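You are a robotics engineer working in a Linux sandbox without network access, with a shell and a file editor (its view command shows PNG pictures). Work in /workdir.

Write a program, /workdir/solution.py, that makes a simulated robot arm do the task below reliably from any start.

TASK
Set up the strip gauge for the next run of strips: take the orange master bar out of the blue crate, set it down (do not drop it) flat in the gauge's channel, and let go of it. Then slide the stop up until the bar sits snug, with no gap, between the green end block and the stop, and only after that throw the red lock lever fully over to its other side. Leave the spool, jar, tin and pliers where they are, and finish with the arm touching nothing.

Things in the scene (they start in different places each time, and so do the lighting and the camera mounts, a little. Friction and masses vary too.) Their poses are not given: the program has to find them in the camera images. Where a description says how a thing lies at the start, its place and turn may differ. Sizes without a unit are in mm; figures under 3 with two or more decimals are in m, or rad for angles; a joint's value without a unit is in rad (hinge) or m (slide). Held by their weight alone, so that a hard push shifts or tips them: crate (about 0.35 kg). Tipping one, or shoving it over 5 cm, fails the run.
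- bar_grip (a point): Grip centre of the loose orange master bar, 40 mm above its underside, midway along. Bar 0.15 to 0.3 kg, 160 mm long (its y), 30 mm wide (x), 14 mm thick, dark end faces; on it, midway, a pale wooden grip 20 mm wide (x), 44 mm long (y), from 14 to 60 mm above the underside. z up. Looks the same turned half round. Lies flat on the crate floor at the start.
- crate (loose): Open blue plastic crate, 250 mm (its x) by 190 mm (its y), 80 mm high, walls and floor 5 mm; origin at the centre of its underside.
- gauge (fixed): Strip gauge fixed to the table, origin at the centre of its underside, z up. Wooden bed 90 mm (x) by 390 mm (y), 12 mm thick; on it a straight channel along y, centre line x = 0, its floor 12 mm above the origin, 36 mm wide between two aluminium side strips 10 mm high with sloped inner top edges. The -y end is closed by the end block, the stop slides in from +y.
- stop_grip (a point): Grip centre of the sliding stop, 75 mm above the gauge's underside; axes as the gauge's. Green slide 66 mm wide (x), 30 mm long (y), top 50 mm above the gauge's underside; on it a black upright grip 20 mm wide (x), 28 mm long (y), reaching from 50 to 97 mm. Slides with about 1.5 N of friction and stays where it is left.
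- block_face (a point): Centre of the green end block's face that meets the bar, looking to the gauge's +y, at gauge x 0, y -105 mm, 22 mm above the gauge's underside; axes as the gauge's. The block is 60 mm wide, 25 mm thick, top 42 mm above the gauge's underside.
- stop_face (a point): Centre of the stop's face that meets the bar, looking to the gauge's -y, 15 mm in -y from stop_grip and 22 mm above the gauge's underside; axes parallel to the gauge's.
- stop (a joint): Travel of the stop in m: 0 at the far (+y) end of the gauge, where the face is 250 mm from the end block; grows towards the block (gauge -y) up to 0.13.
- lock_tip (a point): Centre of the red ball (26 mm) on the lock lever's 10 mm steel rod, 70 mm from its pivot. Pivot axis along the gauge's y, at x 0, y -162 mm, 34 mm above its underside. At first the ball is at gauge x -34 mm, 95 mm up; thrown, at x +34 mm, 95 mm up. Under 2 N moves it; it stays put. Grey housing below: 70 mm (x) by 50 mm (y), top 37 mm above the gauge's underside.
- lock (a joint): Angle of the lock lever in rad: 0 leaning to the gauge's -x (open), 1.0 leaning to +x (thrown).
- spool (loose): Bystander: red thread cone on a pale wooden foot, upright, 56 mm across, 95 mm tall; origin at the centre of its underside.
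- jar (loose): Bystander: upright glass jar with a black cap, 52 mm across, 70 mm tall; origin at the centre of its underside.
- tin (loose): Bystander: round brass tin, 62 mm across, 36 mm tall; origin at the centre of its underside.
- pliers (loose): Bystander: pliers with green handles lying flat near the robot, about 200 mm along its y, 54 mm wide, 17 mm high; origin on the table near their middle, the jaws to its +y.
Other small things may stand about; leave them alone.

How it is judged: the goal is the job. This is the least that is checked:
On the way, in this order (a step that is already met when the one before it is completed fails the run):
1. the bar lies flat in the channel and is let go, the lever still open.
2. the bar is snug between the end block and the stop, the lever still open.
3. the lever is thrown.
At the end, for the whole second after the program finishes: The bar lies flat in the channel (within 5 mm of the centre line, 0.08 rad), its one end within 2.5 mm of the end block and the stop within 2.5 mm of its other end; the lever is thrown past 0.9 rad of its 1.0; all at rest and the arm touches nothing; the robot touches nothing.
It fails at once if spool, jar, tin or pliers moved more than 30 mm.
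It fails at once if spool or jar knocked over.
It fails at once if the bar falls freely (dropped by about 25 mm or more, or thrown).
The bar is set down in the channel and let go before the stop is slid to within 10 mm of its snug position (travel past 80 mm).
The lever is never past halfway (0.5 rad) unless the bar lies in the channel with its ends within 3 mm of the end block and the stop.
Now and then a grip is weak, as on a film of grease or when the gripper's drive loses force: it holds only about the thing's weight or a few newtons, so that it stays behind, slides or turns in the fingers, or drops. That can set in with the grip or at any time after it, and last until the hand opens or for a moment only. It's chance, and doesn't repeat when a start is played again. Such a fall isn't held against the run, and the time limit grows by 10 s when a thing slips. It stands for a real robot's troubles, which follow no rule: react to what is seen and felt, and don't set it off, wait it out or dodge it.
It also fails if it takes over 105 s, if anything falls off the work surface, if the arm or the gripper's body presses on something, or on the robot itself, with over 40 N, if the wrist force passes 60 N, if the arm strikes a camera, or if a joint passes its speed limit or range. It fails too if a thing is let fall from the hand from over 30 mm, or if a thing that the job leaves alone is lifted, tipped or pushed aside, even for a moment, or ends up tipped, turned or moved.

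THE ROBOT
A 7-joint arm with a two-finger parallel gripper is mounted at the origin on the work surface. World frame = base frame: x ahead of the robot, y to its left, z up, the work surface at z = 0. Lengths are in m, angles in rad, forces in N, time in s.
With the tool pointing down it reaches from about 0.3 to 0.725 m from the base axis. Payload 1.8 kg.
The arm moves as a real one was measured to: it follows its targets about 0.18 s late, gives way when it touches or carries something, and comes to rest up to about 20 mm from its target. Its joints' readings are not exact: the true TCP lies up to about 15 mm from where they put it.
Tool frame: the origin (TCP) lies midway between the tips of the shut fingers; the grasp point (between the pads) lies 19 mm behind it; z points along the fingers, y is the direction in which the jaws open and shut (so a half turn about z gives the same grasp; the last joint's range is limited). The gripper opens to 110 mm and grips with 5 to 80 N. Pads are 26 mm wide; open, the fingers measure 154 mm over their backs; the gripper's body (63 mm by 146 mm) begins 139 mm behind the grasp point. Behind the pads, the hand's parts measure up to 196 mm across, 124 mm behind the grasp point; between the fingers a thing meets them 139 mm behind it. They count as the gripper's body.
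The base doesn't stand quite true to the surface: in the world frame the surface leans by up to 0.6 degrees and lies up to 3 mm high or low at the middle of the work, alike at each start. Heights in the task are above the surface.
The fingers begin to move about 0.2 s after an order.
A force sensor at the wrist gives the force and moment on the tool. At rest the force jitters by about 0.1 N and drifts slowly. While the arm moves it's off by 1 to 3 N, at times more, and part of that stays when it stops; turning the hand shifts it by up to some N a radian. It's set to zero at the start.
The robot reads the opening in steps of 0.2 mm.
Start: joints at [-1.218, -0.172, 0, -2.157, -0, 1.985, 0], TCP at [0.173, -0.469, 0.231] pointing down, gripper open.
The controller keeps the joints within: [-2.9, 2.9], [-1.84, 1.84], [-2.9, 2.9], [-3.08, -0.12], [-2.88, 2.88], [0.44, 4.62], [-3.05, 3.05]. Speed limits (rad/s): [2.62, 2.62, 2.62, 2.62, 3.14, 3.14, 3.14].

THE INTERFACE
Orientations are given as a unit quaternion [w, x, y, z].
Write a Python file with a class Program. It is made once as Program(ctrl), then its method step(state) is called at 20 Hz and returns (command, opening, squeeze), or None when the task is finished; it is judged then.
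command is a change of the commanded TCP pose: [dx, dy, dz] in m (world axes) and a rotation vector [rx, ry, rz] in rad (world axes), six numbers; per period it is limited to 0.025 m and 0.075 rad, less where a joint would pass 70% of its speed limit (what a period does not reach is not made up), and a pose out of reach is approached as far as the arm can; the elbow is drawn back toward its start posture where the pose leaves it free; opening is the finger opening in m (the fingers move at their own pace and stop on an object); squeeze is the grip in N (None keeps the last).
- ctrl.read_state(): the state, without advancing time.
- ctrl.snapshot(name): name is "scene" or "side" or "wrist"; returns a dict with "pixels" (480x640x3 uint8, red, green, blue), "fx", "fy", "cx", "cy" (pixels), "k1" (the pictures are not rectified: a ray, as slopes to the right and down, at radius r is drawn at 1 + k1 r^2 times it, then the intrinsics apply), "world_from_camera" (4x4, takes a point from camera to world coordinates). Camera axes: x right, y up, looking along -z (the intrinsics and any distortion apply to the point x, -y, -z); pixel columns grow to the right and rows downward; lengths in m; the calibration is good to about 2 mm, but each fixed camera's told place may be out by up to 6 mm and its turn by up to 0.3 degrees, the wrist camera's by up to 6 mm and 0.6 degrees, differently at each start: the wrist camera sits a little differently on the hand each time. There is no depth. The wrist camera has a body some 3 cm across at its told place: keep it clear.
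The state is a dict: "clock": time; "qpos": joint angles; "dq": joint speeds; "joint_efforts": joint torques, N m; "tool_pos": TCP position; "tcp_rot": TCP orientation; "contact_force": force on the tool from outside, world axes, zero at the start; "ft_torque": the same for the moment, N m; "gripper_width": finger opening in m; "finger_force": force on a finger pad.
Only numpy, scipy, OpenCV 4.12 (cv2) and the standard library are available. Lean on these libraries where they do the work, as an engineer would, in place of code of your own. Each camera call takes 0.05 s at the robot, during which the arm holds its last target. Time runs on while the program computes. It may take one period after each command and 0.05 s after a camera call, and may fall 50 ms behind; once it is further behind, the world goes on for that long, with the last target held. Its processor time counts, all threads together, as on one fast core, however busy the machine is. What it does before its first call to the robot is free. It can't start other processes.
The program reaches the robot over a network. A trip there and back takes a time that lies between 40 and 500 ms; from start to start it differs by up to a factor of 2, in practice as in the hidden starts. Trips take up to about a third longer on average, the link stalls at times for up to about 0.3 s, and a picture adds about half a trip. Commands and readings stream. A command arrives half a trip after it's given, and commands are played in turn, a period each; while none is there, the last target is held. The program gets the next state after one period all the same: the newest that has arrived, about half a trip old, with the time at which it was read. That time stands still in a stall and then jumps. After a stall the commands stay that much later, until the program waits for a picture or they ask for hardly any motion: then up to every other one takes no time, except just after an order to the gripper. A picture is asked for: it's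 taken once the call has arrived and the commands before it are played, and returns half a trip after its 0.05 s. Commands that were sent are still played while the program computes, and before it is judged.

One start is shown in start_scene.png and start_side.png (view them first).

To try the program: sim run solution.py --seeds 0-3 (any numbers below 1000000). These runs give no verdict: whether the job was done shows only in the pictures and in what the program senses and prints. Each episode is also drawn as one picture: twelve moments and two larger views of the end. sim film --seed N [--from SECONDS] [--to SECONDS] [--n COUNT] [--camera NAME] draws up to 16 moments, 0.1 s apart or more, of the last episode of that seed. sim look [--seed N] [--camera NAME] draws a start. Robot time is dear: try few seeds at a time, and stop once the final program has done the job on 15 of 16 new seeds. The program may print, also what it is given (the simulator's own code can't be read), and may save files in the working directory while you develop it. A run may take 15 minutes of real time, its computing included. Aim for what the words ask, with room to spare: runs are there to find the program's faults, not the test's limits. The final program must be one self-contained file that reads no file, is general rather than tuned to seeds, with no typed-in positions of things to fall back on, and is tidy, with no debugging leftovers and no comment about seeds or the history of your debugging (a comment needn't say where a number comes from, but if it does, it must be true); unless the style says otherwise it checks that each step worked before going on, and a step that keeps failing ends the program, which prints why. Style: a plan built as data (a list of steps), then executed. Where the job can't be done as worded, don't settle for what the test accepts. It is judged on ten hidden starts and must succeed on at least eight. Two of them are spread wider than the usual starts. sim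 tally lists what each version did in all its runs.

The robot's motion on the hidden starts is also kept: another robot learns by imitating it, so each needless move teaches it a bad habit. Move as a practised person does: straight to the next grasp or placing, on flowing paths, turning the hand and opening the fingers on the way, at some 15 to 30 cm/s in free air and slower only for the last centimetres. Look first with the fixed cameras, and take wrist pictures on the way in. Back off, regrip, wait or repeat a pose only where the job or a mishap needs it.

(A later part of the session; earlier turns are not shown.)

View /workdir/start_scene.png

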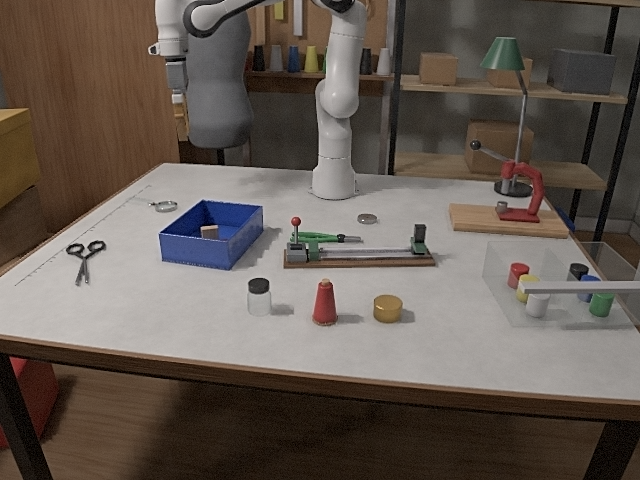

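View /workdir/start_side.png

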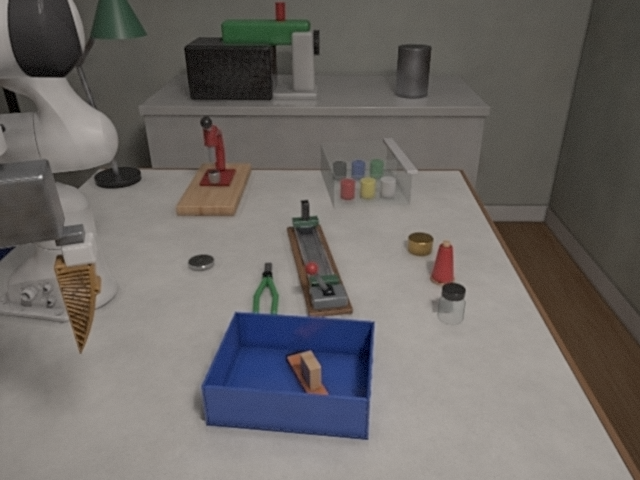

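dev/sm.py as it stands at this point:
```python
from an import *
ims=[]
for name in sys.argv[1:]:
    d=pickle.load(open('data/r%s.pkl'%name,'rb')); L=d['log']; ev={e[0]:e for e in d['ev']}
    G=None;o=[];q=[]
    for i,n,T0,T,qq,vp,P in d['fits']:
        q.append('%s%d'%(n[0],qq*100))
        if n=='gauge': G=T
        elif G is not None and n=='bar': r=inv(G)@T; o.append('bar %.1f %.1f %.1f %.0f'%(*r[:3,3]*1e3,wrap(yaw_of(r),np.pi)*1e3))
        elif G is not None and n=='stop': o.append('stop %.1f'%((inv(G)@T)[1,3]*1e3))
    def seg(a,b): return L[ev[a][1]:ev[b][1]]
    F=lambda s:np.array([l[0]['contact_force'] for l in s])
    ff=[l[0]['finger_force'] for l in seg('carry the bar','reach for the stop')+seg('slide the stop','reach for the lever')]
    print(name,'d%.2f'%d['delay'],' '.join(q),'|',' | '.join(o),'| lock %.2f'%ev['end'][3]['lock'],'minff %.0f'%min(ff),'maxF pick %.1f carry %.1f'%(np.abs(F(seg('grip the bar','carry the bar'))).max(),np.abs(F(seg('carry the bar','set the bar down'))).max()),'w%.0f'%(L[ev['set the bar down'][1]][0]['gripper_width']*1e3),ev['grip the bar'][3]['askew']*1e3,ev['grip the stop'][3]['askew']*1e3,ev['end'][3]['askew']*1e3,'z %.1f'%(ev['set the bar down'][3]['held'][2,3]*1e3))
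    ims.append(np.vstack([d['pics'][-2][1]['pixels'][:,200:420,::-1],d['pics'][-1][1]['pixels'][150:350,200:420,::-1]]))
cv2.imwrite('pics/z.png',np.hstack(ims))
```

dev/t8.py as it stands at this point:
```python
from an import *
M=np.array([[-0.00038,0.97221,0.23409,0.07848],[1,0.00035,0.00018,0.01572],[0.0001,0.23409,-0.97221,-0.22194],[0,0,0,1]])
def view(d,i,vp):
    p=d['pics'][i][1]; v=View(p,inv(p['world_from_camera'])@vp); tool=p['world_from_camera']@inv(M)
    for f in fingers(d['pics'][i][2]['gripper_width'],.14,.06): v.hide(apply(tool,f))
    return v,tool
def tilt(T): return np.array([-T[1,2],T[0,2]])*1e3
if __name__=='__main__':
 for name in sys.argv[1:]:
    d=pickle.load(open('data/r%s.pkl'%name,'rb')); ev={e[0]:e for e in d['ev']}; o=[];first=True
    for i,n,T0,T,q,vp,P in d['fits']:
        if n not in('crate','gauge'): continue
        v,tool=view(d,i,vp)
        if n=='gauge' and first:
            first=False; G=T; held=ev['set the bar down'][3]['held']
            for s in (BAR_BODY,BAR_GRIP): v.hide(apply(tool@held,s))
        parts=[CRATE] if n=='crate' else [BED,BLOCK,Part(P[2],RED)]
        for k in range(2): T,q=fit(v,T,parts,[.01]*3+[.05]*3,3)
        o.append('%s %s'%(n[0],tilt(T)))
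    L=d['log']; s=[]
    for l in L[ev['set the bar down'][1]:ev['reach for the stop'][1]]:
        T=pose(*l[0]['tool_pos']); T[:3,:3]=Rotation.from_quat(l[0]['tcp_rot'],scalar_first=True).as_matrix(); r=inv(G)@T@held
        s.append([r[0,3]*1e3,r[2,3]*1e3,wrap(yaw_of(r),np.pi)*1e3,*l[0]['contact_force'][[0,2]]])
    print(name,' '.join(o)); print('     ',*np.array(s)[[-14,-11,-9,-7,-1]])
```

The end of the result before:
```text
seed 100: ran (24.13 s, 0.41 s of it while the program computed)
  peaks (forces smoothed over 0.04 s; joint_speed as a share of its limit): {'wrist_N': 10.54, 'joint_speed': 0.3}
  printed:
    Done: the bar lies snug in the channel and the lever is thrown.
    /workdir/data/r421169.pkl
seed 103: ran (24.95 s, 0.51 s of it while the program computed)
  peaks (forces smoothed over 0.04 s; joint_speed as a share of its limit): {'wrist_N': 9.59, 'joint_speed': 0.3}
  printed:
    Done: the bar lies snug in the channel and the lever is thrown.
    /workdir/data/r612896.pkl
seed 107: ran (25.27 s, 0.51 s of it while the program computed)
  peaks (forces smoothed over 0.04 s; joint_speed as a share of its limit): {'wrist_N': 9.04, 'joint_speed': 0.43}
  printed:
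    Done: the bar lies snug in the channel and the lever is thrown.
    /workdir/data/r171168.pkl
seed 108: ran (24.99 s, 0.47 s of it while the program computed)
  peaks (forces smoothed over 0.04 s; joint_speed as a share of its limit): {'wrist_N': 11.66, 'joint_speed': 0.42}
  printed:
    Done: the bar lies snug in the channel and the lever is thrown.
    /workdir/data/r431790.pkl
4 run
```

```bash
cd /workdir; python3 dev/sm.py 421169 612896 171168 431790;  python3 dev/t8.py 421169 612896 171168 431790; python3 dev/an.py 171168 421169 | grep pic
```

View /workdir/pics/w.png

```text
421169 d0.44 f88 c100 b95 b98 g100 g85 b70 s52 g86 b88 s68 g85 | bar 0.4 -17.3 11.9 -22 | stop 148.5 | bar 1.6 -24.4 13.3 -3 | stop 70.2 | lock 1.00 minff 40 maxF pick 2.3 carry 2.9 w18 [-22.1  -7.8   0. ] [-13.2 -20.  -31.6] [-14.8 -23.5 -60. ] z 24.3
612896 d0.44 f88 c100 b96 b94 g96 g87 b78 s59 g96 b92 s66 g84 | bar -0.1 -18.5 12.1 -24 | stop 146.8 | bar 1.4 -23.8 11.8 -2 | stop 71.0 | lock 1.00 minff 40 maxF pick 2.0 carry 4.0 w18 [-28.7  -9.3   0. ] [ -6.5 -23.6 -34.8] [ -7.7 -25.1 -60. ] z 24.5
171168 d0.43 f93 c100 b87 b51 b75 g67 g92 b80 s63 g95 b95 s90 g82 | bar 2.2 -17.2 12.4 -10 | stop 144.7 | bar 3.0 -24.0 11.4 -4 | stop 70.1 | lock 1.00 minff 31 maxF pick 2.3 carry 3.1 w42 [ 1. -5.  0.] [ -4.  -29.1 -42.9] [-12.2 -31.9 -60. ] z 17.3
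431790 d0.47 f90 c100 b99 b84 g87 g87 b79 s52 g97 b90 s79 g80 | bar 1.8 -18.8 12.3 2 | stop 147.6 | bar 1.8 -23.8 11.7 -5 | stop 70.4 | lock 1.00 minff 40 maxF pick 1.8 carry 4.4 w18 [-23.5 -21.6   0. ] [ -9.4 -20.2 -31.4] [-13.5 -23.3 -60. ] z 24.8
421169 c [-25.2  -8.3] g [-14.4 -23.5] g [-10.7 -31.1] g [  0.2 -29.4] g [-23.8 -17.7]
      [-1.1 27.2 -0.2 -0.9 -1.5] [-1.2 20.   0.1 -0.8 -2.1] [-1.1 16.5  0.2 -1.1 -1.6] [-1.1 13.6  0.2 -4.1  9.2] [-0.2 13.7  1.1 -1.9  5. ]
612896 c [-33.6 -11.8] g [-36.1 -32.9] g [ -4.3 -31.4] g [ -7.8 -29.9] g [-17.1 -20.3]
      [-1.4 25.2  0.3  0.1 -2.9] [-1.6 19.2  0.5 -0.2 -2.5] [-1.6 15.5  0.4 -0.2 -2.3] [-1.4 12.7  0.5 -3.   7.2] [-0.6 12.8  1.4 -2.5  7.8]
171168 c [-0.9 -5.6] g [  1.8 -35.4] g [-15.9 -34.3] g [ -9.4 -38.3] g [-27.5 -26. ]
      [-2.1 22.2 -3.   0.2 -2. ] [-2.5 16.4 -1.7  0.3 -1.9] [-2.5 12.9 -1.5  0.4  0.1] [-1.5 11.5 -1.1 -0.   2.6] [-1.4 11.2 -0.8 -0.5  2.8]
431790 c [-25.8 -23.1] g [-49.5 -19.9] g [ -8.  -32.1] g [-14.1 -25.9] g [-19.  -20.7]
      [-1.1 27.3  1.4  0.6 -2.9] [-1.3 20.6  1.4  0.4 -2.3] [-1.3 17.   1.3 -0.  -2.8] [-1.3 13.1  1.4  0.4 -2.7] [-0.5 11.8  1.5 -0.8  2.1]
    pic 2 fingers q0.93 [ 0.3  1.8 -1.7  0.3  0.5  4.2] 
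    pic 3 crate q1.00 [-8.1  8.7  2.2 -1.3  4.9 21.8] 
    pic 3 bar q0.88 [-12.1  -1.3  -2.    0.1   1.5 117.6] 
    pic 4 bar q0.51 [  0.1   0.    7.   -0.   -0.6 -12. ] 
    pic 4 bar q0.76 [  1.2   0.    7.7   6.8 -20.8   8.5] 
    pic 4 gauge q0.67 [ 10.9   1.    3.8   1.1 -29.4  26.5] 
    pic 5 gauge q0.93 [ 5.8 -0.7 -1.5 -2.1  0.  -0.8] 
    pic 5 bar q0.80 [ 2.2 -1.9  0.4  0.5 -1.  -9.6] [  2.2 -17.2  12.4   0.5  -1.   -9.6]
    pic 5 stop q0.63 [-0.   0.7 -0.8 -0.1 -0.4 -0.1] [ -0.  144.7  -0.8  -0.1  -0.4  -0.1]
    pic 6 gauge q0.96 [-5.6 -2.3 -1.4 -1.4 -5.1  1.7] 
    pic 6 bar q0.95 [ 3.  -1.2 -0.6 -0.3 -0.6 -3.6] [  3.  -24.   11.4  -0.3  -0.6  -3.6]
    pic 6 stop q0.90 [ 0.2  0.1 -0.1 -0.1  0.1 -0. ] [ 0.2 70.1 -0.1 -0.1  0.1 -0. ]
    pic 7 gauge q0.82 [-4.3 -2.3 -1.  -6.5  1.6  0.3] 
    pic 2 fingers q0.89 [-1.3 -2.  -0.4 -2.  -0.2 -3.1] 
    pic 3 crate q1.00 [  8.   -6.8   2.7 -23.2   3.4  18.6] 
    pic 3 bar q0.95 [-10.   -6.3   3.2  -0.7   2.  -13. ] 
    pic 4 bar q0.99 [-0.   0.9  0.7 -0.6  0.4  2.5] 
    pic 4 gauge q1.00 [ 11.3   1.5  -1.2 -11.4 -21.8  40.1] 
    pic 5 gauge q0.86 [ 4.1  3.8  3.1  2.1 -0.4 -0.5] 
    pic 5 bar q0.71 [  0.4   1.7  -0.1   0.3  -1.5 -21.5] [  0.4 -17.3  11.9   0.3  -1.5 -21.5]
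    pic 5 stop q0.52 [-0.   0.5 -0.9  0.5 -0.3 -0.2] [ -0.  148.5  -0.9   0.5  -0.3  -0.2]
    pic 6 gauge q0.87 [-4.4 -7.  -0.5  2.3 -1.5  1.2] 
    pic 6 bar q0.89 [ 1.6 -6.4  1.3  0.5  0.1 -2.7] [  1.6 -24.4  13.3   0.5   0.1  -2.7]
    pic 6 stop q0.69 [-0.4  0.2 -0.2  0.2 -0.4  0.1] [-0.4 70.2 -0.2  0.2 -0.4  0.1]
    pic 7 gauge q0.85 [-3.6  0.4 -1.2 -3.3 -2.3 -1.1]
```

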